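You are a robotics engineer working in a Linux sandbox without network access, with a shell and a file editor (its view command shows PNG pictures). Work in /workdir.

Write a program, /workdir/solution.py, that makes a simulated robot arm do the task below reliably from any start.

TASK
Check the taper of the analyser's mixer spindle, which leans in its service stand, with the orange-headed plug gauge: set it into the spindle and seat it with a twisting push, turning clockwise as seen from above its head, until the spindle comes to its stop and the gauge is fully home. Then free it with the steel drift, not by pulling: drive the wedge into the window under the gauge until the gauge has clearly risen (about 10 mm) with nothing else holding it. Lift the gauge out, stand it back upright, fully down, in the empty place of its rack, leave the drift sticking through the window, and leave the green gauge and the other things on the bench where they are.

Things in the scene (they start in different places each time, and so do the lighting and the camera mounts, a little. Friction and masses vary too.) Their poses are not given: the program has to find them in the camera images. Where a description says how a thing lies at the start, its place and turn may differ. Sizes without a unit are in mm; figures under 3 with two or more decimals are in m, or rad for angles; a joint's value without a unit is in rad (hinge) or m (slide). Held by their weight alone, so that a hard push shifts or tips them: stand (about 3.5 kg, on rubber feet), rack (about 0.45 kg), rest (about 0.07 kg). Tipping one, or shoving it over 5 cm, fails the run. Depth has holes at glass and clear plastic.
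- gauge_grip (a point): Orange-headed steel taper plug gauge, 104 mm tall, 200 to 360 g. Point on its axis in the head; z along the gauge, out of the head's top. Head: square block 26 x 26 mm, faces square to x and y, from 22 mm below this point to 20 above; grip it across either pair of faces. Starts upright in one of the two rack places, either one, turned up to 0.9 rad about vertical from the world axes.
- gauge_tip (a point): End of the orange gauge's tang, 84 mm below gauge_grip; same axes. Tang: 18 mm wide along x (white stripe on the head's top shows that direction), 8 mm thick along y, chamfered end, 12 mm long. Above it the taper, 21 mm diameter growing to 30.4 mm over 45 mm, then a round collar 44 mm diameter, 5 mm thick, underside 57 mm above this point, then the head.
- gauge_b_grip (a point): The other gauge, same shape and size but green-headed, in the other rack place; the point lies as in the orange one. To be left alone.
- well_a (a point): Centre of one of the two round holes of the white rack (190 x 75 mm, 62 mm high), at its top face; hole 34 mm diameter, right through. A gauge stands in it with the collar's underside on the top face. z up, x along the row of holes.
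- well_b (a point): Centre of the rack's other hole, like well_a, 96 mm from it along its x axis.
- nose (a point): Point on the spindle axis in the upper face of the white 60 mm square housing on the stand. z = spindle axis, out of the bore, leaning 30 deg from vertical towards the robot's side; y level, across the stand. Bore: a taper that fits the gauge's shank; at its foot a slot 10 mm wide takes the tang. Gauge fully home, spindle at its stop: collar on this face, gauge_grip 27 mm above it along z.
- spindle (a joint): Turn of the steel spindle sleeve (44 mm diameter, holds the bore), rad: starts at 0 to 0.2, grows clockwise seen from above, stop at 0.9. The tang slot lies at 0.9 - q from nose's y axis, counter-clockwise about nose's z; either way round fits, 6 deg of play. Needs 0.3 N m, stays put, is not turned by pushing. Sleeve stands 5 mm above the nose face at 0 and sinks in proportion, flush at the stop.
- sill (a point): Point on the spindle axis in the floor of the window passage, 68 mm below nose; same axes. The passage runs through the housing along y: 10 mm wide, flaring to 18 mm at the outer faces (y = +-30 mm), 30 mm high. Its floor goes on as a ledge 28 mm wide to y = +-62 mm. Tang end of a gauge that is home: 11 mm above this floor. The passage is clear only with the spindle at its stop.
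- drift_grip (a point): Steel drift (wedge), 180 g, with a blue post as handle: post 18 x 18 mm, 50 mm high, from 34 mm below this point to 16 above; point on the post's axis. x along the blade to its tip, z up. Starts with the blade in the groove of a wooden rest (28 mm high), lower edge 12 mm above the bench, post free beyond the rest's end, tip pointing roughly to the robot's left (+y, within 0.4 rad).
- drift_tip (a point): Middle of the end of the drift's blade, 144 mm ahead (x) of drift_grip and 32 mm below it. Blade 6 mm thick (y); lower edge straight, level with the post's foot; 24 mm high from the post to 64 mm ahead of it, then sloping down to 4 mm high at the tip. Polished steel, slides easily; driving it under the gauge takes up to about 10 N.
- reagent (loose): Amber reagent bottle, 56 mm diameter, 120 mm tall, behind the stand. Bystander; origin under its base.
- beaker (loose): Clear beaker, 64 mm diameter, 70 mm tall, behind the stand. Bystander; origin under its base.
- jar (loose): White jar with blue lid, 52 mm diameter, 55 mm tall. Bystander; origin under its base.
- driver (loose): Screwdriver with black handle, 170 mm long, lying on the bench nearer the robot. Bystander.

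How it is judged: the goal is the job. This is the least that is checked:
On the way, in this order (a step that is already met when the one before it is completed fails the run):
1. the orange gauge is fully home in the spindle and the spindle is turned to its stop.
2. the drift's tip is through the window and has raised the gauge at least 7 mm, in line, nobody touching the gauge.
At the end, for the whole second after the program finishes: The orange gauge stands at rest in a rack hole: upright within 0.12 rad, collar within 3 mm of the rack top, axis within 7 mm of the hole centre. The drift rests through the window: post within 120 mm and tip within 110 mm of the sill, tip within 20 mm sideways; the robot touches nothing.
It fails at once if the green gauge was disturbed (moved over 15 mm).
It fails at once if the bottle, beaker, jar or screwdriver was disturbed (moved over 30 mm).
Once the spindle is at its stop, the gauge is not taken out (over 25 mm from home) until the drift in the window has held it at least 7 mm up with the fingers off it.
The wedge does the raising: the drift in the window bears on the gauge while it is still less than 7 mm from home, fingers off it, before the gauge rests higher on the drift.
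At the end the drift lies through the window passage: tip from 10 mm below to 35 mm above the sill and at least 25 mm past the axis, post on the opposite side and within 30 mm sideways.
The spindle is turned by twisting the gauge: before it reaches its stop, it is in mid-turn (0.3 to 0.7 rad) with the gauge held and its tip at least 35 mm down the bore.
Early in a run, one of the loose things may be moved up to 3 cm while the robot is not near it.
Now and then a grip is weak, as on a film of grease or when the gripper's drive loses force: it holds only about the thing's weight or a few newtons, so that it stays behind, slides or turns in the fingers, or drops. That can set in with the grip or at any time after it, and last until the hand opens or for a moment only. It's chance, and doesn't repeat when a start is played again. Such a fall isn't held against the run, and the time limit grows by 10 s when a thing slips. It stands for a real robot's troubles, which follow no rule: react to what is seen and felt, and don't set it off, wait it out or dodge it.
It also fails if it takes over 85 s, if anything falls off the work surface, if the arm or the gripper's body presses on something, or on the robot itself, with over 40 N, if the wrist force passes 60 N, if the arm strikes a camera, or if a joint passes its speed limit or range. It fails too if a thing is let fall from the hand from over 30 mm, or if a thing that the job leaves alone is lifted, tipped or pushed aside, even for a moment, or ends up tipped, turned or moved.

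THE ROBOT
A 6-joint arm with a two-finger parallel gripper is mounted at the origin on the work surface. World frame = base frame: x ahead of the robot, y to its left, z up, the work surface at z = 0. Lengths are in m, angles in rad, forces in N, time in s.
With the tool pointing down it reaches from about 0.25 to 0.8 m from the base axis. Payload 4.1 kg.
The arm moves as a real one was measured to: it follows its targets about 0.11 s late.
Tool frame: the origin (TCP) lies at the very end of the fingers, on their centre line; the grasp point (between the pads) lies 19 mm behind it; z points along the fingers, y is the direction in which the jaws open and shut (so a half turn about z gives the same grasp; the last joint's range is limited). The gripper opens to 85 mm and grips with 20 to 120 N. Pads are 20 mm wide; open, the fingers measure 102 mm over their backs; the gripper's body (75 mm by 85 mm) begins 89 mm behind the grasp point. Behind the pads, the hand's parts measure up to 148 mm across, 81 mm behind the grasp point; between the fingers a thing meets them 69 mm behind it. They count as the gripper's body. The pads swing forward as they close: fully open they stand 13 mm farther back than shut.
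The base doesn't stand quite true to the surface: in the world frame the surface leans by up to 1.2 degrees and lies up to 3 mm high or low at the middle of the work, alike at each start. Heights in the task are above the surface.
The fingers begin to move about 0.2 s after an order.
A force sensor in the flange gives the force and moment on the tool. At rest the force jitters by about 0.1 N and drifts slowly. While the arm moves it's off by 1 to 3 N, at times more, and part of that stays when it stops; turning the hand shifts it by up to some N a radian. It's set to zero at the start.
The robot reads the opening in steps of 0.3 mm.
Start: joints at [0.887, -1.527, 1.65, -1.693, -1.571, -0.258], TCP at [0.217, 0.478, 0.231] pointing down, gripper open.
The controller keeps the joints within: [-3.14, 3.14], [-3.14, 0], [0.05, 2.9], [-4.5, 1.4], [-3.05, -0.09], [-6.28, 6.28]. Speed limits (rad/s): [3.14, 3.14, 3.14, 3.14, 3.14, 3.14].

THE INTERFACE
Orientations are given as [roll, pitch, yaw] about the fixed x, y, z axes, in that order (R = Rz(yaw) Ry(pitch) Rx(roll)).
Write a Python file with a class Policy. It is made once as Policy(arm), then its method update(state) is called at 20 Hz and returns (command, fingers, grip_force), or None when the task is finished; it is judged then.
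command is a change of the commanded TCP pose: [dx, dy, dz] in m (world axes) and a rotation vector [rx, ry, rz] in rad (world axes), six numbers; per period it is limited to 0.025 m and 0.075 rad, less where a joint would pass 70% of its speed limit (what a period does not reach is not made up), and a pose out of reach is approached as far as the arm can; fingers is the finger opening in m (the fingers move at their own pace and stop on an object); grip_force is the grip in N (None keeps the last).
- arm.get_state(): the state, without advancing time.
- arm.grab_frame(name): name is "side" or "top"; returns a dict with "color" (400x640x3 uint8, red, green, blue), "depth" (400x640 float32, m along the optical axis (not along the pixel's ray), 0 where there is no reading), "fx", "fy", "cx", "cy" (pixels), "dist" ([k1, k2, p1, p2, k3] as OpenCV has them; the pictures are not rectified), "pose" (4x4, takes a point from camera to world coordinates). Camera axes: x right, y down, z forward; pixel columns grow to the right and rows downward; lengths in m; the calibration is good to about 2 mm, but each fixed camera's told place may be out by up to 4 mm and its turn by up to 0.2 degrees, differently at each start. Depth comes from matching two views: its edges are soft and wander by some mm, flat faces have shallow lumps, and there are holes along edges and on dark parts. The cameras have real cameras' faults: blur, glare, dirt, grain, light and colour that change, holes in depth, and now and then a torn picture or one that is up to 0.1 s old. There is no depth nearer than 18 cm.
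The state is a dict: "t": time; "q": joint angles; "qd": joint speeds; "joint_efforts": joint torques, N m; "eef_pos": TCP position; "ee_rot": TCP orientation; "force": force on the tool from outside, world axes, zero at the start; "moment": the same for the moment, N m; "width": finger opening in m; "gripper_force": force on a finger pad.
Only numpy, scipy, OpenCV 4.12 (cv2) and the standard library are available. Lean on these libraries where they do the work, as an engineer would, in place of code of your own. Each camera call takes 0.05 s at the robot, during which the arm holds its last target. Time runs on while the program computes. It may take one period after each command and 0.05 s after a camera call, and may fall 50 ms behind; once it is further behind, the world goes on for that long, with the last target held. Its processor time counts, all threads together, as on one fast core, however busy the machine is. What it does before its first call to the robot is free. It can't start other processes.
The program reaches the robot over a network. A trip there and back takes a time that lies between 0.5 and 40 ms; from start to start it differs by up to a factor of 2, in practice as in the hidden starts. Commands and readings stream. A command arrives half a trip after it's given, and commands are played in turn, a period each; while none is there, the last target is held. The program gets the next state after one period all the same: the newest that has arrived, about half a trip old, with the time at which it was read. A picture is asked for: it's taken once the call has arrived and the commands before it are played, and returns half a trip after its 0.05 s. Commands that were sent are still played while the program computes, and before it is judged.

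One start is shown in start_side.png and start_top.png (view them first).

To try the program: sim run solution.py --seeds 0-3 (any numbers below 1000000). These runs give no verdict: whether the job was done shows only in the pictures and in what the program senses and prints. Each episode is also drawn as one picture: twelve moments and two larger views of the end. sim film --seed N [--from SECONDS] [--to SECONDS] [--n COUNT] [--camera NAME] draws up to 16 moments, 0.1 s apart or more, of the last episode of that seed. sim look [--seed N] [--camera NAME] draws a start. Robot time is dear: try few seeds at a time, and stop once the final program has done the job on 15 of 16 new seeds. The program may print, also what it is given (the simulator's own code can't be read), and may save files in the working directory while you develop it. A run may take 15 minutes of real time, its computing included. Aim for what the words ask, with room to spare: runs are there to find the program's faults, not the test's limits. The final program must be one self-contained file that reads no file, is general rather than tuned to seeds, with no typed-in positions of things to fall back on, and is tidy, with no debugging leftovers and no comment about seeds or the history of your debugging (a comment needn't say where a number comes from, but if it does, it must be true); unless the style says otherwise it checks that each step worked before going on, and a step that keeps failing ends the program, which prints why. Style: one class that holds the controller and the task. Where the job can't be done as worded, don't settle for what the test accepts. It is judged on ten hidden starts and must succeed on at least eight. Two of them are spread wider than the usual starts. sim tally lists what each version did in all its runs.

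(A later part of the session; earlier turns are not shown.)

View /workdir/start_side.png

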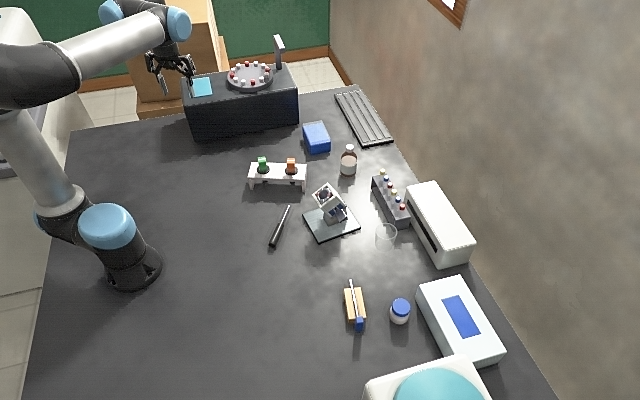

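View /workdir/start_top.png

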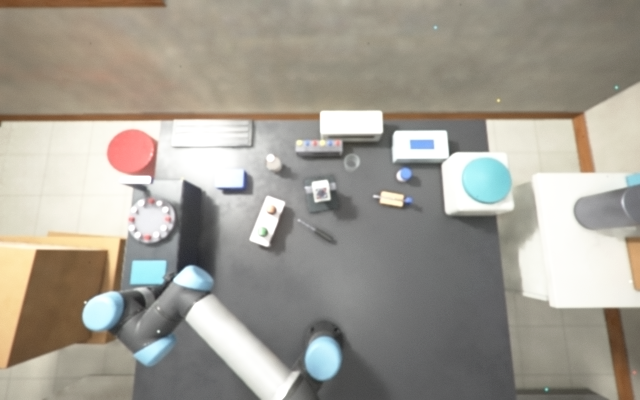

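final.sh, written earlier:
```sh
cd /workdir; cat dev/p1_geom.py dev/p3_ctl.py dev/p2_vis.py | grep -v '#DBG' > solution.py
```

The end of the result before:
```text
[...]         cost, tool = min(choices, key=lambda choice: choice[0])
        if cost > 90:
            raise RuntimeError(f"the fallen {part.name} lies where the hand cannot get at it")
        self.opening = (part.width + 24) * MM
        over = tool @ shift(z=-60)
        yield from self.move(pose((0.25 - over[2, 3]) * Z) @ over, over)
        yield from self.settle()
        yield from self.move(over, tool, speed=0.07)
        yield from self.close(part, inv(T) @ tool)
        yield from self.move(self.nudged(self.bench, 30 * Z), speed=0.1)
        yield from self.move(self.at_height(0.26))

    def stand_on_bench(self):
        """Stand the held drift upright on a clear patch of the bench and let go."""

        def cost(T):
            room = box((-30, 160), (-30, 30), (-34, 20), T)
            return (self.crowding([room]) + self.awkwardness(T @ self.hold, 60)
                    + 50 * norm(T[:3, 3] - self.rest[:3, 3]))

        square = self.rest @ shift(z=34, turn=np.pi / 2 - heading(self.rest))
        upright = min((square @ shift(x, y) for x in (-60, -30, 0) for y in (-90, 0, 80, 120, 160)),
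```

```bash
cd /workdir; cat dev/final.sh; cat dev/ed.py; cat dev/p1_geom.py
```

```bash
cd /workdir; head -c 29000 dev/p3_ctl.py
```

```bash
cd /workdir; tail -c +29001 dev/p3_ctl.py
```

```bash
cd /workdir; cat dev/p2_vis.py; sim tally | tail -40
```

```text
cd /workdir; cat dev/p1_geom.py dev/p3_ctl.py dev/p2_vis.py | grep -v '#DBG' > solution.py
def ed(fn,*pairs):
    s=open('/workdir/dev/'+fn).read()
    for a,b in pairs:
        assert s.count(a)==1,(s.count(a),a)
        s=s.replace(a,b)
    open('/workdir/dev/'+fn,'w').write(s)
"""Seat the orange plug gauge in the leaning spindle, free it with the drift, rack it again.

Parts are found by matching height templates and then fitting edge models to the pictures.
The side camera measures; the top camera and touch correct its calibration.  Every contact
is made under force control.  Poses are 4x4 matrices in the frames the task describes.
"""
from types import SimpleNamespace

import cv2
import numpy as np
from numpy.linalg import inv, norm
from scipy import ndimage
from scipy.spatial import ConvexHull
from scipy.spatial.transform import Rotation

cv2.setNumThreads(1)

MM = 1e-3
DT = 0.05
FIRM, LIGHT = 100.0, 40.0                       # grip forces
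X, Y, Z = np.eye(3)
CUE_WEIGHTS = np.array([1.0, 1.5, 1.5])          # edges, colour, depth


# ---------------------------------------------------------------- geometry
def pose(position=(0, 0, 0), rotvec=(0, 0, 0)):
    T = np.eye(4)
    T[:3, :3] = Rotation.from_rotvec(rotvec).as_matrix()
    T[:3, 3] = position
    return T


def shift(x=0.0, y=0.0, z=0.0, turn=0.0):
    """Pose from an offset in mm and a turn about z."""
    return pose((x * MM, y * MM, z * MM), (0, 0, turn))


def apply(T, points):
    return points @ T[:3, :3].T + T[:3, 3]


def rotvec(R):
    return Rotation.from_matrix(R).as_rotvec()


def lattice(*ticks):
    return np.stack(np.meshgrid(*ticks), -1).reshape(-1, len(ticks))


def offset(frame, T):
    """Position of a pose in a frame, in mm."""
    return (inv(frame) @ T)[:3, 3] / MM


def heading(T):
    return np.arctan2(T[1, 0], T[0, 0])


def prism(ring, along, T, rounded=False):
    """Convex solid as (face planes, edges): a polygon swept along a vector, in mm."""
    a = apply(T, np.array(ring) * MM)
    b = a + T[:3, :3] @ np.array(along) * MM
    edges = [(r[i - 1], r[i]) for r in (a, b) for i in range(len(r))]
    return ConvexHull(np.vstack([a, b])).equations, edges + ([] if rounded else list(zip(a, b)))


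def box(x, y, z, T=np.eye(4)):
    ring = [(x[i], y[j], z[0]) for i, j in ((0, 0), (1, 0), (1, 1), (0, 1))]
    return prism(ring, (0, 0, z[1] - z[0]), T)


def disc(radius, z, T=np.eye(4)):
    ring = [(radius * np.cos(a), radius * np.sin(a), z[0]) for a in np.arange(16) * np.pi / 8]
    return prism(ring, (0, 0, z[1] - z[0]), T, rounded=True)


def gauge_solids(T=np.eye(4)):
    return [box((-13, 13), (-13, 13), (-22, 20), T), disc(22, (-27, -22), T)]


def drift_solids(T=np.eye(4)):
    blade = [(9, -3, -34), (144, -3, -34), (144, -3, -30), (64, -3, -10), (9, -3, -10)]
    return [box((-9, 9), (-9, 9), (-34, 16), T), prism(blade, (0, 6, 0), T)]


def ray_span(planes, origins, directions):
    """Ray parameters at which each ray enters and leaves a solid (shrunk by 0.2 mm)."""
    slope = directions @ planes[:, :3].T
    slope = np.where(abs(slope) < 1e-9, 1e-9, slope)
    t = -(origins @ planes[:, :3].T + planes[:, 3] + 0.2 * MM) / slope
    return np.where(slope < 0, t, -1).max(-1), np.where(slope > 0, t, 1).min(-1)


def visible_edges(solids, eye, blockers=(), outline=False):
    """Points and directions along the edges that can be seen from the eye."""
    points, directions = [], []
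    for a, b in (edge for _, edges in solids for edge in edges):
        count = max(1, int(norm(b - a) / (3 * MM)))
        points.append(a + (b - a) * (np.arange(count)[:, None] + 0.5) / count)
        directions.append(np.tile((b - a) / norm(b - a), (count, 1)))
    points, directions = np.vstack(points), np.vstack(directions)
    seen = np.ones(len(points), bool)
    for planes, _ in (*solids, *blockers):
        enter, leave = ray_span(planes, points, eye - points)
        seen &= np.maximum(enter, -0.03 if outline else 0) >= leave
    return points[seen], directions[seen]


def model(solids, outline=False, tint=None, **more):
    return SimpleNamespace(solids=solids, outline=outline, tint=tint, **more)


# ---------------------------------------------------------------- the parts
# Stand, rack and rest have their origin on the bench.  Sizes that the task does not give
# (nose height, base plate, rack top, rest) were measured with the cameras and by touch.
FLIP = pose(rotvec=np.pi * X)
NOSE = pose(140 * MM * Z, -np.pi / 6 * Y)
HOME = 27                                       # gauge_grip above the nose, mm
WELLS = [shift(x, 0, 62 + 27) for x in (-48, 48)]
DRIFT_ON_REST = shift(z=46)

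HOUSING = model([box((-30, 30), (-30, 30), (-72, 0), NOSE),
                 box((-14, 14), (-62, 62), (-69, -68), NOSE),
                 box((-22, 22), (-22, 22), (-1, 0.1), NOSE)])
STAND = model(HOUSING.solids + [box((-46, 99), (-65, 65), (3, 13)), disc(15.2, (4, 4.4), NOSE),
                                box((-22, 22), (-30.1, 30.1), (-68, -38), NOSE)])
RACK_TOP = model([box((-95, 95), (-37.5, 37.5), (55, 62))], outline=True)
RACK = model(RACK_TOP.solids + gauge_solids(WELLS[0]) + gauge_solids(WELLS[1]))
HEAD = model(gauge_solids()[:1])
REST = model(drift_solids(DRIFT_ON_REST) + [box((19, 109), (-23, 23), (0, 28))])
REST_OUTLINE = model(REST.solids, outline=True)

# paint: points in the coloured handle; tint: the colour channels whose ratio shows it;
# core: points inside the part, to compare with depth; grasp: tool pose in the part's frame;
# swing: the least and the most turn in the fingers that the camera is to look for, rad.
GAUGE = model(gauge_solids() + [disc(12.8, (-72, -27))], name="gauge", width=26, tint=(0, 1),
              paint=lattice((-10, 0, 10), (-10, 0, 10), (-18, -9, 0, 9, 17)) * MM,
              core=lattice((-5, 5), (-5, 5), np.arange(-70, 16, 7)) * MM,
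              grasp=shift(z=-14) @ FLIP, swing=(0.12, 0.72))
DRIFT = model(drift_solids(), name="drift", width=18, tint=(2, 0),
              paint=lattice((-6, 0, 6), (-6, 0, 6), (-30, -20, -9, 2, 12)) * MM,
              core=np.vstack([lattice([0], [0], np.arange(-28, 13, 8)),
                              lattice(np.arange(16, 90, 8), [0], (-28, -20)),
                              lattice(np.arange(96, 130, 8), [0], [-29])]) * MM,
              grasp=shift(z=-17, turn=np.pi) @ FLIP, swing=(0.38, 1.3))


def hand_solids(width, T):
    """Fingers, linkage, body and wrist around the tool pose T, opened to a width in mm."""
    half = width / 2
    return [box((-11, 11), (half, half + 9), (-60, 0), T),
            box((-11, 11), (-half - 9, -half), (-60, 0), T),
            box((-20, 20), (-half - 35, half + 35), (-110, -55), T),
            box((-45, 45), (-45, 45), (-330, -105), T)]
```

```text
class Policy:
    """The task is one generator that yields a tool pose per period; update() plays it."""

    def __init__(self, arm):
        self.arm = arm
        self.rays, self.correction = {}, {}
        self.opening, self.grip = 0.06, FIRM
        self.command = None
        self.recent, self.bias = [], np.zeros(6)
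        self.held = self.hold = None            # the part in the hand, the tool's pose on it
        self.seated_turn = -np.pi / 2           # the seated gauge's angle about the spindle
        self.steps = self.job()

    def update(self, state):
        self.state = state
        self.tcp = pose(state["eef_pos"], Rotation.from_euler("xyz", state["ee_rot"]).as_rotvec())
        self.recent = self.recent[-3:] + [np.r_[state["force"], state["moment"]]]
        if self.command is None:
            self.command = self.parking = self.tcp
        try:
            if self.held and self.gap() < self.held.width - 9:
                name, self.held = self.held.name, None
                target = self.steps.throw(RuntimeError(f"the {name} slipped out of the fingers"))
            else:
                target = next(self.steps)
        except StopIteration:
            return None
        except RuntimeError as error:
            print(f"Stopped at {state['t']:.1f} s: {error}")
            return None
        change = np.r_[target[:3, 3] - self.command[:3, 3],
                       rotvec(target[:3, :3] @ self.command[:3, :3].T)]
        self.command = target
        return change, self.opening, self.grip

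    # ------------------------------------------------------------ the task
    def job(self):
        self.survey()
        for step in (self.seat_gauge, self.wedge_gauge, self.rack_gauge):
            for attempt in range(5):
                try:
                    if attempt:
                        yield from self.clear_hand()
                    yield from step(attempt > 0)
                    break
                except RuntimeError as error:
                    trouble = error
                    print(f"{self.state['t']:.1f} s, {step.__name__}: {trouble}")
            else:
                raise RuntimeError(f"{step.__name__} keeps failing: {trouble}")
        print(f"Done at {self.state['t']:.1f} s.")

    def seat_gauge(self, again):
        """Take the gauge to the spindle and twist it home."""
        if again:
            place, gauge = yield from self.find_gauge()
        else:
            yield from self.move(self.well @ shift(z=100) @ GAUGE.grasp)
            view = yield from self.look(5)
            self.rack = self.track(view, RACK, self.rack)[0]
            self.well = self.rack @ self.slot
            place, gauge = "rack", self.gauge_in_rack(view)
            if gauge is None:
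                raise RuntimeError("the gauge is not seen in the rack")
        self.tag = 'pick'  #DBG
        gauge = yield from self.take(GAUGE, gauge)
        if place == "rack":
            self.well = gauge
            self.tag = 'carry'  #DBG
            yield from self.move(self.drawn_back(150), self.over_bore(135))
            self.stand = self.track((yield from self.look()), STAND, self.stand)[0]
            self.nose = self.bore = self.stand @ NOSE
            yield from self.enter_bore()
        yield from self.twist_home()
        yield from self.release()
        yield from self.move(self.drawn_back(75))
        view = yield from self.look(5)
        self.track_stand(view)
        gauge = self.gauge_in_spindle(view, turn=0)
        if gauge is None or offset(self.nose, gauge)[2] > HOME + 7:
            raise RuntimeError("the gauge is not seen home in the spindle")
        self.home = offset(self.nose, gauge)[2]
        print('home', offset(self.nose, gauge))  #DBG

    def over_bore(self, height):
        """Tool pose with the tang within the play of every angle the slot may start at."""
        return self.nose @ shift(z=height, turn=0.85 - np.pi / 2) @ self.hold

    def enter_bore(self):
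        """Lower the gauge until it bears in the spindle, feeling for the bore if need be."""
        ring = [(r * np.cos(a), r * np.sin(a)) for r, count in ((0, 2), (5, 6), (9, 6))
                for a in np.arange(count) * 2 * np.pi / count]
        for attempt, (x, y) in enumerate(ring):
            if attempt in (0, 1, 8):
                yield from self.move(self.over_bore(118))
                error, shifted = self.check_hold((yield from self.look()))
                if shifted:
                    raise RuntimeError("the gauge has shifted in the fingers")
                aim = -0.8 * error @ self.nose[:3, :3] / MM
            self.tag, self.frame = 'down', self.nose  #DBG
            aside = self.nose @ shift(aim[0] + x, aim[1] + y) @ inv(self.nose)
            yield from self.move(aside @ self.over_bore(97))
            yield from self.tare()
            if not (yield from self.push(self.nose, -Z, 29, 14, 6)):
                break
            print('blocked', self.height())  #DBG
            yield from self.move(self.drawn_back(97 - self.height()))
        else:
            yield from self.move(self.over_bore(135))
            raise RuntimeError("the gauge does not enter the bore")
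        if not (yield from self.push(self.nose, -Z, 20, 20, 7)):
            yield from self.push(self.nose, -Z, 30, 8, 5)

    def height(self):
        """Commanded height of the held gauge above the nose, mm."""
        return offset(self.nose, self.command @ inv(self.hold))[2]

    def twist_home(self):
        """Push with 10 N and turn clockwise while the gauge bears: it finds the slot, then the stop."""
        self.tag, self.frame = 'twist', self.nose  #DBG
        stopped, side_load = False, 0.0
        for _ in range(round(14 / DT)):
            force, moment = self.felt(self.nose)
            stopped = moment[2] > 0.7
            side_load += 0.05 * (norm(moment[:2]) - side_load)
            if stopped or side_load > 1.8 or self.height() < HOME - 14 or self.grip_fault():
                break
            turn = 0.018 * np.clip((force[2] - 3) / 3, 0, 1)
            sink = 0.012 * (10 - force[2]) + 0.25 * (force[2] < 2) + 5.5 * turn * (moment[2] > 0.15)
            yield self.nudged(self.nose, 0.4 * self.centring(self.nose) - sink * Z) @ shift(turn=turn)
        for _ in range(6 * int(stopped)):
            yield self.nudged(self.nose, 0.012 * (self.felt(self.nose)[0][2] - 15) * Z)
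        seated, fault = inv(self.nose) @ self.tcp @ inv(self.hold), self.grip_fault()
        # At the stop the head is square to the housing, but for the play and the hand's wind-up.
        past = (-heading(seated) + np.pi / 4) % (np.pi / 2) - np.pi / 4
        print('seated', seated[:3, 3] * 1e3, heading(seated), past, fault)  #DBG
        if fault or not stopped or not 0.08 < past < 0.55:
            if norm(seated[:2, 3]) < 14 * MM:   # in the bore, where it can safely be let go
                yield from self.release()
            else:
                yield from self.move(self.drawn_back(100), speed=0.06)
            raise RuntimeError(fault or "the spindle has not come to its stop")
        yield from self.move(self.command @ shift(turn=-0.12))
        self.bore = self.nose @ pose(seated[:3, 3] * [1, 1, 0])        # the nose as felt
        self.seated_turn = -np.pi / 2 - past + 0.14

    def wedge_gauge(self, again):
        """Drive the drift under the gauge and see that the gauge has risen."""
        self.tag = 'todrift'  #DBG
        if again:
            place, drift = yield from self.find_drift()
        else:
            yield from self.move(self.rest @ DRIFT_ON_REST @ shift(z=140) @ DRIFT.grasp)
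            view = yield from self.look()
            self.rest = self.track(view, REST, self.rest)[0]
            place, drift = "bench", self.rest @ DRIFT_ON_REST
            self.drift = drift
            if self.spot(view, DRIFT, drift, (3, 3, 0, 0, 0, 0)) is None:
                raise RuntimeError("the drift is not seen on its rest")
        yield from self.take(DRIFT, drift, LIGHT if place == "window" else FIRM)
        self.tag = 'dcarry'  #DBG
        if place == "window":
            yield from self.tare()
        else:
            yield from self.enter_window()
        yield from self.drive()
        yield from self.release()
        self.tag = 'regrasp'  #DBG
        yield from self.move(self.drawn_back(130), self.on_gauge(80))
        view = yield from self.look(5)
        self.track_stand(view)
        gauge, drift = self.gauge_in_spindle(view, turn=0), self.drift_in_window(view)
        if gauge is None or drift is None:
            raise RuntimeError("the gauge and the drift are not both seen in the spindle")
        # Two readings of the rise: the gauge's own place, and, more finely, the wedge's depth.
        rise = offset(self.nose, gauge)[2] - self.home
        depth = offset(self.nose, drift @ shift(x=144))[1]
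        print('rise', rise, offset(self.nose, gauge), 'tip', depth)  #DBG
        if rise < 5 or depth < (52 if again else 54):
            raise RuntimeError(f"the gauge has risen by only {min(rise, (depth - 22) / 4):.0f} mm")
        print(f"Gauge seen {rise:.1f} mm up, the drift's tip {depth:.0f} mm past the axis.")

    def in_window(self, tip, lift=0.0):
        """Drift pose with its tip a distance past the axis and its edge above the sill, mm."""
        return self.bore @ shift(0, tip - 144, lift - 34, np.pi / 2)

    def on_gauge(self, rise):
        return self.bore @ shift(z=HOME + rise, turn=self.seated_turn) @ GAUGE.grasp

    def tip(self, tool):
        """Place of the end of the held drift's lower edge for a tool pose: mm from the sill."""
        return offset(self.bore @ shift(z=-68), tool @ inv(self.hold) @ shift(144, 0, -34))

    def enter_window(self):
        """Carry the drift to the stand and put its tip through the window's mouth."""
        yield from self.move(self.drawn_back(120), self.in_window(-46, 50) @ self.hold)
        if self.check_hold((yield from self.look()))[1]:
            raise RuntimeError("the drift has swung in the fingers")
        yield from self.tare(0.2)
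        trouble = "the drift's tip does not meet the ledge"
        if (yield from self.touch_ledge()):
            trouble = "the drift is blocked in the window"
            start = self.command
            for aside in (0, 5, -5, 9, -9):
                yield from self.move(self.bore @ shift(x=aside) @ inv(self.bore) @ start)
                if (yield from self.slide(5, 22)):
                    return
                back = (-46 - self.tip(self.command)[1]) * Y
                yield from self.move(self.nudged(self.bore, back), speed=0.1)
        yield from self.move(self.in_window(-75, 55) @ self.hold, speed=0.15)
        raise RuntimeError(trouble)

    def touch_ledge(self):
        """Lower the tip onto the ledge.  If it lands early or late, level the blade and repeat."""
        self.tag, self.frame = 'touch', self.bore  #DBG
        for _ in range(3):
            while self.felt(self.bore)[1][0] < 0.17:
                height = self.tip(self.command)[2]
                if height < -24:
                    return False
                yield self.nudged(self.bore, -np.clip(0.15 * height, 0.45, 2.0) * Z)
            droop = self.tip(self.tcp)[2] + 1.5
            print('touch', droop)  #DBG
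            if -5 < droop < 3:
                yield self.nudged(self.bore, 1.6 * Z)
                return True
            self.hold = pose(rotvec=-droop / 144 * Y) @ self.hold
            yield from self.move(self.in_window(-46, 6) @ self.hold)
            yield from self.tare()
        return False

    def slide(self, goal, speed, limit=7.5, until=lambda: False):
        """Slide the tip in to a goal (mm past the axis), yielding sideways and in height.

        False if a force over limit stops it.
        """
        self.tag, self.frame = 'drive', self.bore  #DBG
        while self.tip(self.command)[1] < goal and not until():
            force, _ = self.felt(self.bore)
            if -force[1] > limit:
                return False
            excess = force - np.clip(force, (-1.5, -np.inf, -1.0), (1.5, np.inf, 4.0))
            yield self.nudged(self.bore, np.clip(0.025 * excess, -0.4, 0.4) + speed * DT * Y)
        return True

    def drive(self):
        """Drive the wedge, which rises 1 in 4, under the gauge until it is tight.

        It meets the roof of the sleeve's window some 36 mm after the tang, with the gauge
        about 9 mm up; pushing much harder than 10 N there jams it and shoves the stand.
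        To get that far it must lie flat on the sill, so it is let down and gripped afresh.
        """
        goal = 72
        if self.tip(self.command)[1] < 10:
            yield from self.slide(5, 22)
            free = self.felt(self.bore)[1][0]
            yield from self.slide(33, 22, until=lambda: self.felt(self.bore)[1][0] < free - 0.25)
            met = self.tip(self.tcp)[1]
            print('onset', met)  #DBG
            goal = np.clip(met + 46, 60, 72)
            yield from self.slide(max(met + 20, 38), 22, until=self.grip_weak)
            yield from self.regrip()
        for _ in range(2):
            if (yield from self.slide(goal - 17, 18, until=self.grip_weak)):
                yield from self.slide(goal, 7, 10, until=self.grip_weak)
            if not self.grip_weak():
                break
            yield from self.regrip()
        yield from self.wait(0.15)
        print('driven', self.tip(self.command), self.felt(self.bore)[0], self.gap(), self.state['gripper_force'])  #DBG

    def regrip(self):
        self.opening = (DRIFT.width + 8) * MM
        yield from self.wait(0.45)
        yield from self.close(DRIFT, self.hold, LIGHT)
        yield from self.tare(0.1)

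    def rack_gauge(self, again):
        """Lift the freed gauge out and stand it in the rack."""
        place = (yield from self.find_gauge())[0] if again else "spindle"
        if place == "spindle":
            yield from self.take(GAUGE, self.on_gauge(9) @ inv(GAUGE.grasp))
            self.tag, self.frame = 'pull', self.bore  #DBG
            if (yield from self.push(self.bore, Z, 20, 30, 15)):
                yield from self.release()
                raise RuntimeError("the gauge does not come free")
            yield from self.move(self.drawn_back(70))
            yield from self.stand_in_rack()
        view = yield from self.look()
        if self.gauge_in_rack(view) is None:
            raise RuntimeError("the gauge is not seen standing in the rack")
        drift = self.drift_in_window(view)
        print('end tip', drift is not None and offset(self.nose, drift @ shift(x=144)))  #DBG
        if drift is None or offset(self.nose, drift @ shift(x=144))[1] < 35:
            raise RuntimeError("the drift is no longer seen through the window")

    def stand_in_rack(self):
        """Stand the held gauge in its hole, however it sits in the fingers, and let go."""
        self.tag = 'back'  #DBG
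        def attitudes():
            """The gauge's poses for showing it to the camera and for putting it down."""
            if self.hold[2, 2] < -0.9:          # corner first, then as it was picked up
                return self.well @ shift(turn=-0.9 - heading(self.well)), self.well
            best = min((self.well @ shift(turn=a) for a in np.arange(12) * np.pi / 6), key=cost)
            return best, best

        def cost(T):
            """Held aslant, the hand should lean where there is room and away from the camera."""
            tool = T @ self.hold
            return self.awkwardness(tool, GAUGE.width + 30) + 60 * max(0, tool[1, 2])

        shown, upright = attitudes()
        yield from self.move(shown @ shift(z=150) @ self.hold, shown @ shift(z=95) @ self.hold)
        for _ in range(3):
            view = yield from self.look()
            error, shifted = self.check_hold(view)
            if not (self.track_rack(view) or shifted):
                break
            shown, upright = attitudes()
            yield from self.move(shown @ shift(z=135) @ self.hold, shown @ shift(z=95) @ self.hold)
        if self.hold is not GAUGE.grasp:        # no longer as it was picked up: go by the picture
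            upright = pose(-error * [0.7, 0.7, 0]) @ upright
        self.tag, self.frame = 'place', upright  #DBG
        for x, y in ((0, 0), (7, 0), (-7, 0), (0, 7), (0, -7)):
            yield from self.move(upright @ shift(x, y, 66) @ self.hold)
            yield from self.tare()
            if not (yield from self.push(upright, -Z, 26, 18, 3.5)):
                break
            yield from self.move(self.nudged(upright, 20 * Z))
        else:
            yield from self.move(upright @ shift(z=150) @ self.hold)
            raise RuntimeError("the gauge does not enter the rack")
        if not (yield from self.push(upright, -Z, 30, 30, 5)):
            yield from self.push(upright, -Z, 20, 9, 5)
        print('placed', offset(upright, self.command @ inv(self.hold)))  #DBG
        yield from self.release()
        yield from self.move(self.drawn_back(85))

    # ------------------------------------------------------------ finding parts, recovering
    def gauge_in_rack(self, view):
        gauge = self.spot(view, GAUGE, self.well @ shift(turn=-heading(self.well)),
                          (6, 6, 0, 0, 0, 0.8), around=[box((-40, 40), (-37, 37), (-35, -28), self.well)])
        if gauge is None:
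            return None
        gauge, _ = self.fit([view], HEAD, gauge, (1.5, 1.5, 0, 0, 0, 0.8))
        gauge, _ = self.fit([view], GAUGE, gauge, (1.5, 1.5, 0, 0, 0, 0.06))
        return self.squared(gauge, self.bench, 0)

    def gauge_in_spindle(self, view, turn=0.8):
        gauge = self.spot(view, GAUGE, self.nose @ shift(z=HOME + 8, turn=self.seated_turn),
                          (3, 0, 15, 0, 0, turn), self.nose, [self.housing()])
        return None if gauge is None else self.squared(gauge, self.nose, -1.2)

    def housing(self):
        return box((-30, 30), (-30, 30), (-80, -1), self.nose)

    @staticmethod
    def squared(gauge, frame, angle):
        """Of the four poses that fit the square head, the one nearest an angle in a frame."""
        quarters = np.round((angle - heading(inv(frame) @ gauge)) / (np.pi / 2))
        return gauge @ shift(turn=quarters * np.pi / 2)

    def drift_in_window(self, view):
        lying = self.nose @ shift(-2.5, -105, -34, np.pi / 2)      # leaning on the lower wall
        return self.spot(view, DRIFT, lying, (36, 3, 0, 0, 0, 0), around=[self.housing()])

    def overview(self):
        """Both views with the arm out of the way."""
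        yield from self.move(self.at_height(0.25), self.parking @ shift(z=-30))
        views = [(yield from self.look()), self.capture("top", 3)]
        self.note_clutter(views[1])
        return views

    def find_gauge(self):
        """Where the gauge is now, and its pose.  A fallen one is first stood in the rack."""
        for attempt in range(3):
            views = (yield from self.overview()) if attempt == 1 else [(yield from self.look())]
            self.track_stand(views[0])
            for place, find in (("rack", self.gauge_in_rack), ("spindle", self.gauge_in_spindle)):
                gauge = find(views[0])
                if gauge is not None:
                    return place, gauge
            if attempt == 1:
                gauge = self.search_bench(views, GAUGE)
                if gauge is None:
                    break
                yield from self.take_fallen(GAUGE, gauge)
                yield from self.stand_in_rack()
        raise RuntimeError("the gauge is nowhere to be seen")

    def find_drift(self):
        """Where the drift is now, and its pose.  One lying on its side is first stood up."""
        for attempt in range(3):
            views = (yield from self.overview()) if attempt == 1 else [(yield from self.look())]
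            drift = self.drift_in_window(views[0])
            if drift is not None:
                return "window", self.in_window(offset(self.nose, drift)[1] + 144)
            drift = self.spot(views[0], DRIFT, self.drift, (9, 9, 0, 0, 0, 0.12))
            if drift is not None:
                return "bench", drift
            if attempt == 1:
                drift = self.search_bench(views, DRIFT)
                if drift is None:
                    break
                if drift[2, 2] > 0.7:
                    return "bench", drift
                yield from self.take_fallen(DRIFT, drift)
                yield from self.stand_on_bench()
        raise RuntimeError("the drift is nowhere to be seen")

    def clear_hand(self):
        """After trouble: put down what is held, and draw the open hand clear."""
        self.tag = 'clear'  #DBG
        if self.held is GAUGE:
            yield from self.move(self.at_height(0.24))
            yield from self.stand_in_rack()
        elif self.held is DRIFT:
            yield from self.stand_on_bench()
        else:
            yield from self.wait(0.3)
            yield from self.release()
            yield from self.move(self.drawn_back(70 * (self.command[2, 3] < 0.21)))

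    def awkwardness(self, tool, width):
        """Cost of a hand pose: things in its way, a wrist out of easy reach, a long way to turn."""
        reach = norm(apply(tool, -0.28 * Z)[:2])
        return (self.crowding(hand_solids(width, tool)) + 2000 * max(0, 0.3 - reach, reach - 0.68)
                + 3 * norm(rotvec(tool[:3, :3] @ self.command[:3, :3].T)))

    def take_fallen(self, part, T):
        """Pick up a lying part by its handle, the hand leaning towards the handle's top."""
        self.tag = 'fallen'  #DBG
        up = T[:3, 2] * [1, 1, 0] / norm(T[:2, 2])
        handle = apply(T, (5 if part is GAUGE else 7) * MM * Z)
        floor = min(apply(self.bench, handle * [1, 1, 0])[2], handle[2] - part.width / 2 * MM)
        floor = max(floor, handle[2] - 0.03)
        self.clutter = self.clutter[norm(self.clutter - handle, axis=1) > 0.04]
        choices = []
        for lean in (0.8, 0.6, 0.4):
            z = -np.sin(lean) * up - np.cos(lean) * Z
            depth = (handle[2] - floor - 3 * MM - 11 * MM * np.sin(lean)) / np.cos(lean)
            for y in (np.cross(Z, up), np.cross(up, Z)):
                tool = pose(handle + z * np.clip(depth, 0, 12 * MM))
                tool[:3, :3] = np.c_[np.cross(y, z), y, z]
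                choices.append((self.awkwardness(tool, part.width + 24) + 20 * (0.8 - lean), tool))
        cost, tool = min(choices, key=lambda choice: choice[0])
        if cost > 90:
            raise RuntimeError(f"the fallen {part.name} lies where the hand cannot get at it")
        print('fallen', T[:3, 3], T[:3, 2], [round(c[0]) for c in choices])  #DBG
        self.opening = (part.width + 24) * MM
        over = tool @ shift(z=-60)
        yield from self.move(pose((0.25 - over[2, 3]) * Z) @ over, over)
        yield from self.settle()
        yield from self.move(over, tool, speed=0.07)
        yield from self.close(part, inv(T) @ tool)
        yield from self.move(self.nudged(self.bench, 30 * Z), speed=0.1)
        yield from self.move(self.at_height(0.26))

    def stand_on_bench(self):
        """Stand the held drift upright on a clear patch of the bench and let go."""
        self.tag = 'setdown'  #DBG

        def cost(T):
            room = box((-30, 160), (-30, 30), (-34, 20), T)
            return (self.crowding([room]) + self.awkwardness(T @ self.hold, 60)
                    + 50 * norm(T[:3, 3] - self.rest[:3, 3]))

        square = self.rest @ shift(z=34, turn=np.pi / 2 - heading(self.rest))
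        upright = min((square @ shift(x, y) for x in (-60, -30, 0) for y in (-90, 0, 80, 120, 160)),
                      key=cost)
        yield from self.move(self.at_height(0.2), upright @ shift(z=140) @ self.hold)
        self.grip = LIGHT                       # lets the bench level the drift in the fingers
        yield from self.tare(0.5)
        if not (yield from self.push(self.bench, -Z, 120, 70, 8, centre=False)):
            yield from self.push(self.bench, -Z, 40, 12, 7, centre=False)
        self.drift = upright
        yield from self.release()
        yield from self.move(self.drawn_back(30), upright @ shift(z=130) @ DRIFT.grasp)

    # ------------------------------------------------------------ the hand
    def gap(self):
        """Distance between the pads, mm: the fingers flex, so under load the opening reads small."""
        return self.state["width"] / MM + 0.047 * self.state["gripper_force"]

    def grip_weak(self):
        return self.state["gripper_force"] < 0.6 * self.grip

    def grip_fault(self):
        if self.grip_weak():
            return f"the grip on the {self.held.name} is weak"
        if self.gap() > 1.06 * self.held.width:
            return f"the {self.held.name} is askew in the fingers"
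        return None

    def close(self, part, hold, grip=FIRM):
        self.opening, self.grip = 0.0, grip
        yield from self.wait(0.75)
        self.held, self.hold = part, hold
        yield from self.wait(DT)

    def release(self):
        self.held, self.opening = None, 0.06
        yield from self.wait(0.55)

    def take(self, part, T, grip=FIRM):
        """Grip a standing part, turning the hand until the pads lie flat.  Returns its pose."""
        self.opening = 0.06
        yield from self.move(T @ shift(z=70) @ part.grasp)
        yield from self.move(T @ part.grasp, speed=0.12)
        yield from self.tare()
        way, skew = 1, np.inf
        for _ in range(4):
            yield from self.close(part, part.grasp, grip)
            fault, before, skew = self.grip_fault(), skew, (self.gap() - part.width) / 24
            print('grip', part.name, round(heading(T), 2), round(self.gap(), 1), round(self.state['gripper_force']), fault)  #DBG
            if not fault:
                return T
            yield from self.release()
            if skew > 0.04:
                way = -way if skew > before - 0.03 else way
                T = T @ shift(turn=way * min(skew, 0.6))
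                yield from self.move(T @ part.grasp)
        raise RuntimeError(fault)

    # ------------------------------------------------------------ motion and touch
    def move(self, *waypoints, speed=0.35):
        """Smooth straight moves through the waypoints, each overlapping the next a little."""
        start = previous = self.command
        legs, begin = [], 0.0
        for T in waypoints:
            travel, turn = T[:3, 3] - previous[:3, 3], rotvec(T[:3, :3] @ previous[:3, :3].T)
            time = max(1.5 * norm(travel) / speed, 1.4 * norm(turn), 2 * norm(travel) ** 0.5, DT)
            if legs:
                begin -= 0.25 * min(time, legs[-1][1])
            legs.append((begin, time, travel, turn))
            previous, begin = T, begin + time
        load = self.recent[-1][:3]
        for t in np.arange(DT, begin + DT, DT):
            force = self.recent[-1][:3]
            if norm(force - load) > 25 and norm(force) > norm(load) + 10:
                yield from self.retrace(self.tcp)
                raise RuntimeError("the hand has run into something")
            T = start.copy()
            for first, time, travel, turn in legs:
                s = np.clip((t - first) / time, 0, 1)
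                s = s * s * (3 - 2 * s)
                T[:3, 3] += s * travel
                T[:3, :3] = Rotation.from_rotvec(s * turn).as_matrix() @ T[:3, :3]
            yield T

    def retrace(self, T):
        """Take the command back to a pose at once, within the limits of a period."""
        for _ in range(4):
            travel = T[:3, 3] - self.command[:3, 3]
            turn = rotvec(T[:3, :3] @ self.command[:3, :3].T)
            share = 1 / max(1, norm(travel) / 0.02, norm(turn) / 0.06)
            step = pose(self.command[:3, 3] + share * travel, share * turn)
            step[:3, :3] = step[:3, :3] @ self.command[:3, :3]
            yield step

    def push(self, frame, direction, distance, speed, limit, centre=True):
        """Advance (mm, mm/s) while yielding sideways.  True if a force over limit stops it."""
        while distance > 0:
            if -self.felt(frame)[0] @ direction > limit:
                yield self.nudged(frame, -direction * 1.5 * speed * DT)
                return True
            step = min(distance, speed * DT)
            distance -= step
            yield self.nudged(frame, direction * step + centre * self.centring(frame))
        return False

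    def centring(self, frame):
        """Step in mm that eases a side load on the gauge, read from the moment, which is quieter."""
        _, moment = self.felt(frame)
        force = np.array([-moment[1], moment[0], 0]) / 0.33
        return np.clip(0.1 * (force - np.clip(force, -0.4, 0.4)), -0.5, 0.5)

    def felt(self, frame):
        """Force and moment since the last tare, in the frame's axes."""
        return (self.recent[-1] - self.bias).reshape(2, 3) @ f
```

```text
rame[:3, :3]

    def tare(self, seconds=0.35):
        yield from self.wait(seconds)
        self.bias = np.mean(self.recent, axis=0)

    def wait(self, seconds):
        for _ in range(round(seconds / DT)):
            yield self.command

    def settle(self):
        """Let the arm come to rest, and take up any command that its controller cut short."""
        yield from self.wait(0.3)
        lag = inv(self.command) @ self.tcp
        if norm(lag[:3, 3]) > 3 * MM or norm(rotvec(lag[:3, :3])) > 0.02:
            print('RESYNC', lag[:3, 3] * 1e3)  #DBG
            self.command = self.tcp

    def look(self, count=3):
        yield from self.settle()
        return self.capture("side", count)

    def nudged(self, frame, step):
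        """The commanded pose, shifted by a step in mm along a frame's axes."""
        return pose(frame[:3, :3] @ step * MM) @ self.command

    def drawn_back(self, distance):
        return self.command @ shift(z=-distance)

    def at_height(self, height):
        return pose(max(0, height - self.command[2, 3]) * Z) @ self.command
```

```text
    # ------------------------------------------------------------ vision
    def capture(self, name, count):
        """A view: the median of a few frames, with a world point for every pixel."""
        frames = [self.arm.grab_frame(name) for _ in range(count)]
        first = frames[0]
        K = np.array([[first["fx"], 0, first["cx"]], [0, first["fy"], first["cy"]], [0, 0, 1]])
        if name not in self.rays:
            rows, cols = first["depth"].shape
            pixels = np.dstack(np.meshgrid(np.arange(cols), np.arange(rows))).astype(np.float32)
            xy = cv2.undistortPoints(pixels.reshape(-1, 1, 2), K, first["dist"])
            self.rays[name] = np.dstack([xy.reshape(rows, cols, 2), np.ones((rows, cols))])
        depths = np.array([f["depth"] for f in frames])
        readings = (depths > 0).sum(0)
        depth = np.where(readings > count / 2, depths.sum(0) / np.maximum(readings, 1), np.nan)
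        color = np.median([f["color"] for f in frames], axis=0).astype(np.float32)
        points = apply(first["pose"], self.rays[name] * depth[..., None])
        on_bench = (abs(points[..., 2]) < 0.02) & (norm(points[..., :2] - (0.5, 0), axis=-1) < 0.3)
        grey = np.median(color[on_bench][::7], axis=0) + 1
        view = SimpleNamespace(K=K, k1=first["dist"][0], pose=first["pose"], points=points,
                               depth=depth.astype(np.float32), tone=np.sqrt(color + 4),
                               color=color * (grey.mean() / grey) + 4,
                               gap=0.6 if name == "side" else 1.2)
        if name in self.correction:
            self.move_view(view, self.correction[name])
        return view

    @staticmethod
    def move_view(view, T):
        view.pose, view.points = T @ view.pose, apply(T, view.points)

    @staticmethod
    def project(view, points):
        local = apply(inv(view.pose), points)
        xy = local[..., :2] / local[..., 2:]
        xy = xy * (1 + view.k1 * (xy * xy).sum(-1, keepdims=True))
        return (xy * np.diag(view.K)[:2] + view.K[:2, 2]).astype(np.float32)

    def sample(self, view, image, points):
        return cv2.remap(image, self.project(view, points), None, cv2.INTER_LINEAR)

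    @staticmethod
    def tinted(color, tint):
        """From 0 to 1: how surely a colour is that of a part's handle."""
        return np.clip((np.log(color[..., tint[0]] / color[..., tint[1]]) - 0.06) / 0.16, 0, 1)

    @staticmethod
    def bench_plane(view):
        """Slopes along x and y, and height at the middle of the work."""
        points = view.points[::3, ::3].reshape(-1, 3)
        points = points[(abs(points[:, 0] - 0.5) < 0.25) & (abs(points[:, 1]) < 0.45)]
        A = np.c_[points[:, 0] - 0.5, points[:, 1], np.ones(len(points))]
        plane = np.zeros(3)
        for band in (20, 8, 5, 4, 4):
            near = abs(A @ plane - points[:, 2]) < band * MM
            plane = np.linalg.lstsq(A[near], points[near, 2], rcond=None)[0]
        return plane

    def match(self, view, solids, headings):
        """Rough pose of a thing on the bench, from its height template in the depth picture."""
        cell, corner, size, half = 4 * MM, np.array([0.1, -0.65]), (205, 325), 40
        points = apply(inv(self.bench), view.points[np.isfinite(view.points[..., 2])])
        index = np.round((points[:, :2] - corner) / cell).astype(int)
        keep = (index >= 0).all(1) & (index < size).all(1) & (points[:, 2] < 0.25)
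        heights = np.full(size, -1, np.float32)
        np.maximum.at(heights, tuple(index[keep].T), points[keep, 2].clip(0))
        nearest = ndimage.distance_transform_edt(heights < 0, return_distances=False,
                                                 return_indices=True)
        heights = heights[tuple(nearest)]

        axis = np.arange(-half, half + 1) * cell
        origins = np.stack(np.meshgrid(axis, axis, [0.0], indexing="ij"), -1)[:, :, 0]
        spans = [ray_span(planes, origins, np.array([0, 0, 1.0])) for planes, _ in solids]
        template = np.max([np.where(a < b, b, 0) for a, b in spans], axis=0).astype(np.float32)
        mask = cv2.dilate((template > 0).astype(np.float32), np.ones((9, 9)))
        template = cv2.GaussianBlur(template, (0, 0), 1.2)
        found = []
        for angle in headings:
            M = cv2.getRotationMatrix2D((half, half), np.degrees(angle), 1)
            turned, weight = (cv2.warpAffine(a, M, template.shape) for a in (template, mask))
            cost = cv2.matchTemplate(heights, turned, cv2.TM_SQDIFF, mask=weight)
            low, _, (col, row), _ = cv2.minMaxLoc(cost)
            found.append((low / ((turned * weight) ** 2).sum(), row, col, angle))
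        misfit, row, col, angle = min(found)
        x, y = corner + (np.array([row, col]) + half) * cell
        return self.bench @ pose((x, y, 0), (0, 0, angle)), misfit

    def cues(self, view, part, T, moves, gap=0.6, stride=1, blockers=()):
        """How well a view bears out each of the poses T @ moves: edges, colour and depth."""
        def placed(points):
            poses = T @ moves
            return points @ poses[:, :3, :3].transpose(0, 2, 1) + poses[:, None, :3, 3]

        def unblocked(points):
            spans = [ray_span(planes, points, eye - points) for planes, _ in blockers]
            free = np.all([np.maximum(a, 0) >= b for a, b in spans], axis=0)
            return points[free] if np.sum(free) > 3 else points

        eye = (inv(T) @ view.pose)[:3, 3]
        points, directions = (a[::stride] for a in
                              visible_edges(part.solids, eye, blockers, part.outline))
        cues = np.zeros((3, len(moves)))
        if len(points):
            at, ahead = (self.project(view, placed(p)) for p in (points, points + directions * MM))
            length = norm(ahead - at, axis=-1) + 1e-6
            across = (ahead - at)[..., ::-1] * np.float32([1, -1]) / length[..., None]
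            left, right = (cv2.remap(view.tone, at + side * max(gap, view.gap) * across, None,
                                     cv2.INTER_CUBIC) for side in (1, -1))
            cues[0] = (np.sqrt(norm(left - right, axis=-1) + 0.1) * length).sum(1) / length.sum(1)
        if part.tint:
            color = self.sample(view, view.color, placed(unblocked(part.paint))) + 1e-3
            cues[1] = self.tinted(color, part.tint).mean(1)
            core = unblocked(part.core)
            spans = [ray_span(planes, core, eye - core) for planes, _ in part.solids]
            skin = np.max([np.where(a < b, b, 0) for a, b in spans], axis=0)
            core = placed(core)
            expected = apply(inv(view.pose), core)[..., 2] * (1 - skin)
            miss = (self.sample(view, view.depth, core) - expected) / (9 * MM)
            cues[2] = np.nan_to_num(np.exp(-miss ** 2), nan=0.3).mean(1)
        return cues

    def fit(self, views, part, T, span, axes=None, blockers=(), rounds=5):
        """Refine a pose by a shrinking grid search.  Returns it with its three cues.

        span: how far to search along (mm) and about (rad) the axes of the frame `axes`,
        by default the part's own.  blockers: solids in the world that may hide the part.
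        """
        span = np.array(span) * [MM, MM, MM, 1, 1, 1]
        step = np.minimum(span, [3 * MM] * 3 + [0.06 if span[3:].max() < 0.3 else 0.12] * 3)
        frame = (T if axes is None else axes)[:3, :3]
        for gap, stride in ((1.0, 3), (0.7, 1), (0.6, 1), (0.6, 1), (0.6, 1))[:rounds]:
            grid = lattice(*[np.arange(-round(s / d), round(s / d) + 1) * d if s else [0]
                             for s, d in zip(span, step)])
            local = T[:3, :3].T @ frame
            moves = np.tile(np.eye(4), (len(grid), 1, 1))
            moves[:, :3, :3] = Rotation.from_rotvec(grid[:, 3:] @ local.T).as_matrix()
            moves[:, :3, 3] = grid[:, :3] @ local.T
            hiding = [(planes @ T, edges) for planes, edges in blockers]
            cues = np.mean([self.cues(v, part, T, moves, gap, stride, hiding) for v in views], 0)
            best = np.argmax(CUE_WEIGHTS @ cues)
            T = T @ moves[best]
            step = step / 2
            span = step * (2 if stride > 1 and np.count_nonzero(span) < 4 else 1)
        return T, cues[:, best]

    def survey(self):
        """Find the bench, the stand, the rack with the orange gauge, and the drift."""
        def level(plane):
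            return pose((0, 0, plane[2] - 0.5 * plane[0]), (plane[1], -plane[0], 0))

        views = {"side": self.capture("side", 5), "top": self.capture("top", 3)}
        side, top = views.values()
        planes = {name: self.bench_plane(view) for name, view in views.items()}
        # The height is known to be near zero, so the readings of it count only in part.
        self.bench = level(planes["side"] * [0.5, 0.5, 0.4] + planes["top"] * [0.5, 0.5, 0.2])
        for name, view in views.items():
            self.correction[name] = self.bench @ inv(level(planes[name]))
            self.move_view(view, self.correction[name])

        poses, offsets = [], []
        for name, part, plain, headings in (("stand", STAND, HOUSING, np.arange(-0.8, 0.81, 0.1)),
                                            ("rack", RACK, RACK_TOP, np.arange(-1.5, 1.6, 0.1)),
                                            ("drift", REST, REST_OUTLINE, np.arange(0.5, 2.7, 0.1))):
            rough, misfit = self.match(top, part.solids, headings)
            if misfit > 0.4:
                raise RuntimeError(f"cannot find the {name}")
            above, _ = self.fit([top], plain, rough, (9, 9, 0, 0, 0, 0.12))
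            beside, _ = self.fit([side], part, above, (15, 15, 0, 0, 0, 0.06))
            poses.append(beside)
            offsets.append(above[:3, 3] - beside[:3, 3])

        # The two cameras are equally well calibrated: meet halfway.
        half = np.median(offsets, axis=0) / 2
        print('half', half * 1e3)  #DBG
        for name, T in (("side", pose(half)), ("top", pose(-half))):
            self.correction[name] = T @ self.correction[name]
            self.move_view(views[name], T)
        self.stand, self.rack, self.rest = (pose(half) @ T for T in poses)
        orange = [self.cues(side, GAUGE, self.rack @ well, np.eye(4)[None])[1, 0] for well in WELLS]
        if max(orange) < 0.2:
            raise RuntimeError("cannot find the orange gauge in the rack")
        self.slot = WELLS[np.argmax(orange)]
        self.well = self.rack @ self.slot
        self.nose = self.bore = self.stand @ NOSE
        self.first_views = side, top
        self.note_clutter(top)

    def note_clutter(self, top):
        """Keep the points of everything that stands on the bench, for clearance checks."""
        points = top.points.reshape(-1, 3)
        height = apply(inv(self.bench), points)[:, 2]
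        self.clutter = points[(height > 0.012) & (height < 0.2) & (points[:, 0] > 0.15)
                              & (points[:, 0] < 0.95) & (abs(points[:, 1]) < 0.7)]

    def crowding(self, solids, margin=0.008):
        """Number of clutter points in or near the solids."""
        return np.any([(self.clutter @ planes[:, :3].T + planes[:, 3] < margin).all(1)
                       for planes, _ in solids], axis=0).sum()

    def track(self, view, part, T):
        """Find a thing on the bench again that may have been moved since it was last seen."""
        T, _ = self.fit([view], part, T, (36, 36, 0, 0, 0, 0.12), rounds=2)
        return self.fit([view], part, T, (3, 3, 0, 0, 0, 0.06))

    def track_stand(self, view):
        """Follow the stand if it has been pushed; what was felt or seen on it moves along."""
        stand, _ = self.fit([view], STAND, self.stand, (9, 9, 0, 0, 0, 0.06))
        change = stand @ inv(self.stand)
        print('stand', offset(self.stand, stand), heading(change))  #DBG
        if norm(offset(self.stand, stand)) > 1.5:
            self.stand, self.nose, self.bore = stand, change @ self.nose, change @ self.bore

    def track_rack(self, view):
        """Follow the rack, with its one gauge, if it has clearly been moved.  True if so."""
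        part = model(RACK_TOP.solids + gauge_solids(shift(turn=np.pi) @ self.slot))
        rack, cues = self.track(view, part, self.rack)
        _, unmoved = self.fit([view], part, self.rack, (3, 3, 0, 0, 0, 0.06), rounds=3)
        print('rack', offset(self.rack, rack), cues[0], unmoved[0])  #DBG
        if cues[0] < unmoved[0] + 0.25:
            return False
        self.rack, self.well = rack, rack @ inv(self.rack) @ self.well
        return True

    def spot(self, view, part, T, span, axes=None, around=()):
        """The pose of the gauge or the drift if it is seen near T, else None."""
        T, cues = self.fit([view], part, T, span, axes, around)
        self.note('spot', view, part, T, cues)  #DBG
        return T if min(cues[1:]) > 0.28 and sum(cues[1:]) > 1.05 else None

    def check_hold(self, view):
        """Look at the held part and correct self.hold if it has slid or swung in the fingers.

        Returns the part's remaining offset in the picture (world axes), which is mostly the
        camera's error, and whether it has shifted too far to be used as it is.
        """
        part, expected = self.held, self.tcp @ inv(self.hold)
        hand = hand_solids(part.width, self.tcp)
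        seen, cues = self.fit([view], part, expected, (9, 9, 24, 0, 0, 0), None, hand)
        tilted, _ = self.fit([view], part, expected, (9, 0, 24, 0, part.swing[1], 0), self.tcp, hand, 2)
        tilted, tilted_cues = self.fit([view], part, tilted, (3, 3, 3, 0, 0.06, 0), self.tcp, hand, 4)
        swung = (CUE_WEIGHTS @ (tilted_cues - cues) > 0.15 and tilted_cues[2] > 0.6
                 and norm(rotvec((inv(expected) @ tilted)[:3, :3])) > part.swing[0])
        self.note('hand', view, part, tilted if swung else seen, cues, tilted_cues, offset(expected, seen), offset(expected, tilted), rotvec((inv(expected) @ tilted)[:3, :3]), swung, expected=expected, tcp=self.tcp)  #DBG
        shifted = swung
        if swung:
            seen = tilted
        elif cues[2] < 0.5:                     # hidden by the arm
            seen = expected
        slid = offset(expected, seen)
        if part is GAUGE:
            shifted = swung or abs(slid[0]) > 10 or abs(slid[2]) > 12
        if shifted:
            self.hold = inv(seen) @ self.tcp
        elif part is GAUGE and abs(slid[2]) > 6:
            self.hold = shift(z=-slid[2]) @ self.hold
        return seen[:3, 3] - (self.tcp @ inv(self.hold))[:3, 3], shifted

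    def search_bench(self, views, part):
        """Pose of a part that has fallen, from the new coloured patches that may be its handle."""
        if part is GAUGE:       # resting on the collar and on the head or the tip
            attitudes = [pose(rotvec=(np.pi / 2 + tilt) * X) for tilt in (-0.22, 0.22)]
        else:                   # upright or on either side
            attitudes = [pose(rotvec=roll * X) for roll in (0, -np.pi / 2, np.pi / 2)]
        found = []
        for view, first in zip(views, self.first_views):
            was_there = ndimage.binary_dilation(self.tinted(first.color, part.tint) > 0.5)
            local = apply(inv(self.bench), view.points)
            patches, count = ndimage.label(
                (self.tinted(view.color, part.tint) > 0.9) & (abs(local[..., 2] - 0.06) < 0.052)
                & (abs(local[..., 0] - 0.5) < 0.28) & (abs(local[..., 1]) < 0.5))
            sizes = np.bincount(patches.ravel())
            for label in np.flatnonzero((sizes > 15) & (sizes < 260)):
                patch = patches == label
                if was_there[patch].mean() < 0.85:
                    found.append(np.median(view.points[patch], axis=0) - part.width * MM / 3 * Z)
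        centres = [c for i, c in enumerate(found) if all(norm(c - d) > 0.02 for d in found[:i])]
        if not centres:
            return None

        def merit(T):
            cues = np.mean([self.cues(v, part, T, shifts, 1.0, 3) for v in views], axis=0)
            return (CUE_WEIGHTS @ cues).max()

        shifts = np.array([shift(*d) for d in lattice(*[(-4, 0, 4)] * 3)])
        poses = [pose(centre, turn * Z) @ attitude @ pose(-part.paint.mean(0)) for centre in centres
                 for turn in np.arange(24) * np.pi / 12 for attitude in attitudes]
        fits = [self.fit(views, part, T, (6, 6, 3, 0, 0, 0.18), self.bench, rounds=3)
                for T in sorted(poses, key=merit)[-6:]]
        T, cues = max(fits, key=lambda fit: CUE_WEIGHTS @ fit[1])
        if part is GAUGE:
            T, cues = self.fit(views, part, T, (0, 0, 3, 0.12, 0, 0.8), rounds=3)
        for v in views: self.note('search', v, part, T, cues, len(centres))  #DBG
        return T if cues[1] > 0.45 and cues[2] > 0.55 else None
versions 1-16: 38 runs
version 17, dev/inj_G.py: 1 runs, on seeds 26; peak wrist force 30 N, highest fall 0 mm, largest shift of a thing to be left alone 0 mm
version 18, dev/inj_C.py: 1 runs, on seeds 27; peak wrist force 28 N, highest fall 107 mm, largest shift of a thing to be left alone 0 mm
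version 19, dev/inj_B.py: 1 runs, on seeds 28; peak wrist force 29 N, highest fall 0 mm, largest shift of a thing to be left alone 3 mm
version 20, dev/roof.py: 1 runs, on seeds 25; peak wrist force 26 N, highest fall 0 mm, largest shift of a thing to be left alone 0 mm
version 21, dev/run.py: 4 runs, on seeds 21,24-25,27; peak wrist force 26 N, highest fall 15 mm, largest shift of a thing to be left alone 2 mm
version 22, dev/slow.py: 3 runs, on seeds 21,24,27; peak wrist force 19 N, highest fall 0 mm, largest shift of a thing to be left alone 0 mm
version 23, dev/rise.py: 2 runs, on seeds 22,24; peak wrist force 25 N, highest fall 0 mm, largest shift of a thing to be left alone 1 mm
version 24, dev/q90.py: 1 runs, on seeds 30; peak wrist force 16 N, highest fall 0 mm, largest shift of a thing to be left alone 0 mm
version 25, dev/inj_C.py: 1 runs, on seeds 31; peak wrist force 18 N, highest fall 127 mm, largest shift of a thing to be left alone 0 mm
version 26, dev/inj_B.py: 1 runs, on seeds 32; peak wrist force 15 N, highest fall 0 mm, largest shift of a thing to be left alone 0 mm
version 27, dev/inj_E.py: 1 runs, on seeds 33; peak wrist force 17 N, highest fall 107 mm, largest shift of a thing to be left alone 0 mm
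version 28, dev/inj_E.py: 1 runs, on seeds 34; peak wrist force 14 N, highest fall 115 mm, largest shift of a thing to be left alone 0 mm
The program as it stands hasn't run.
```

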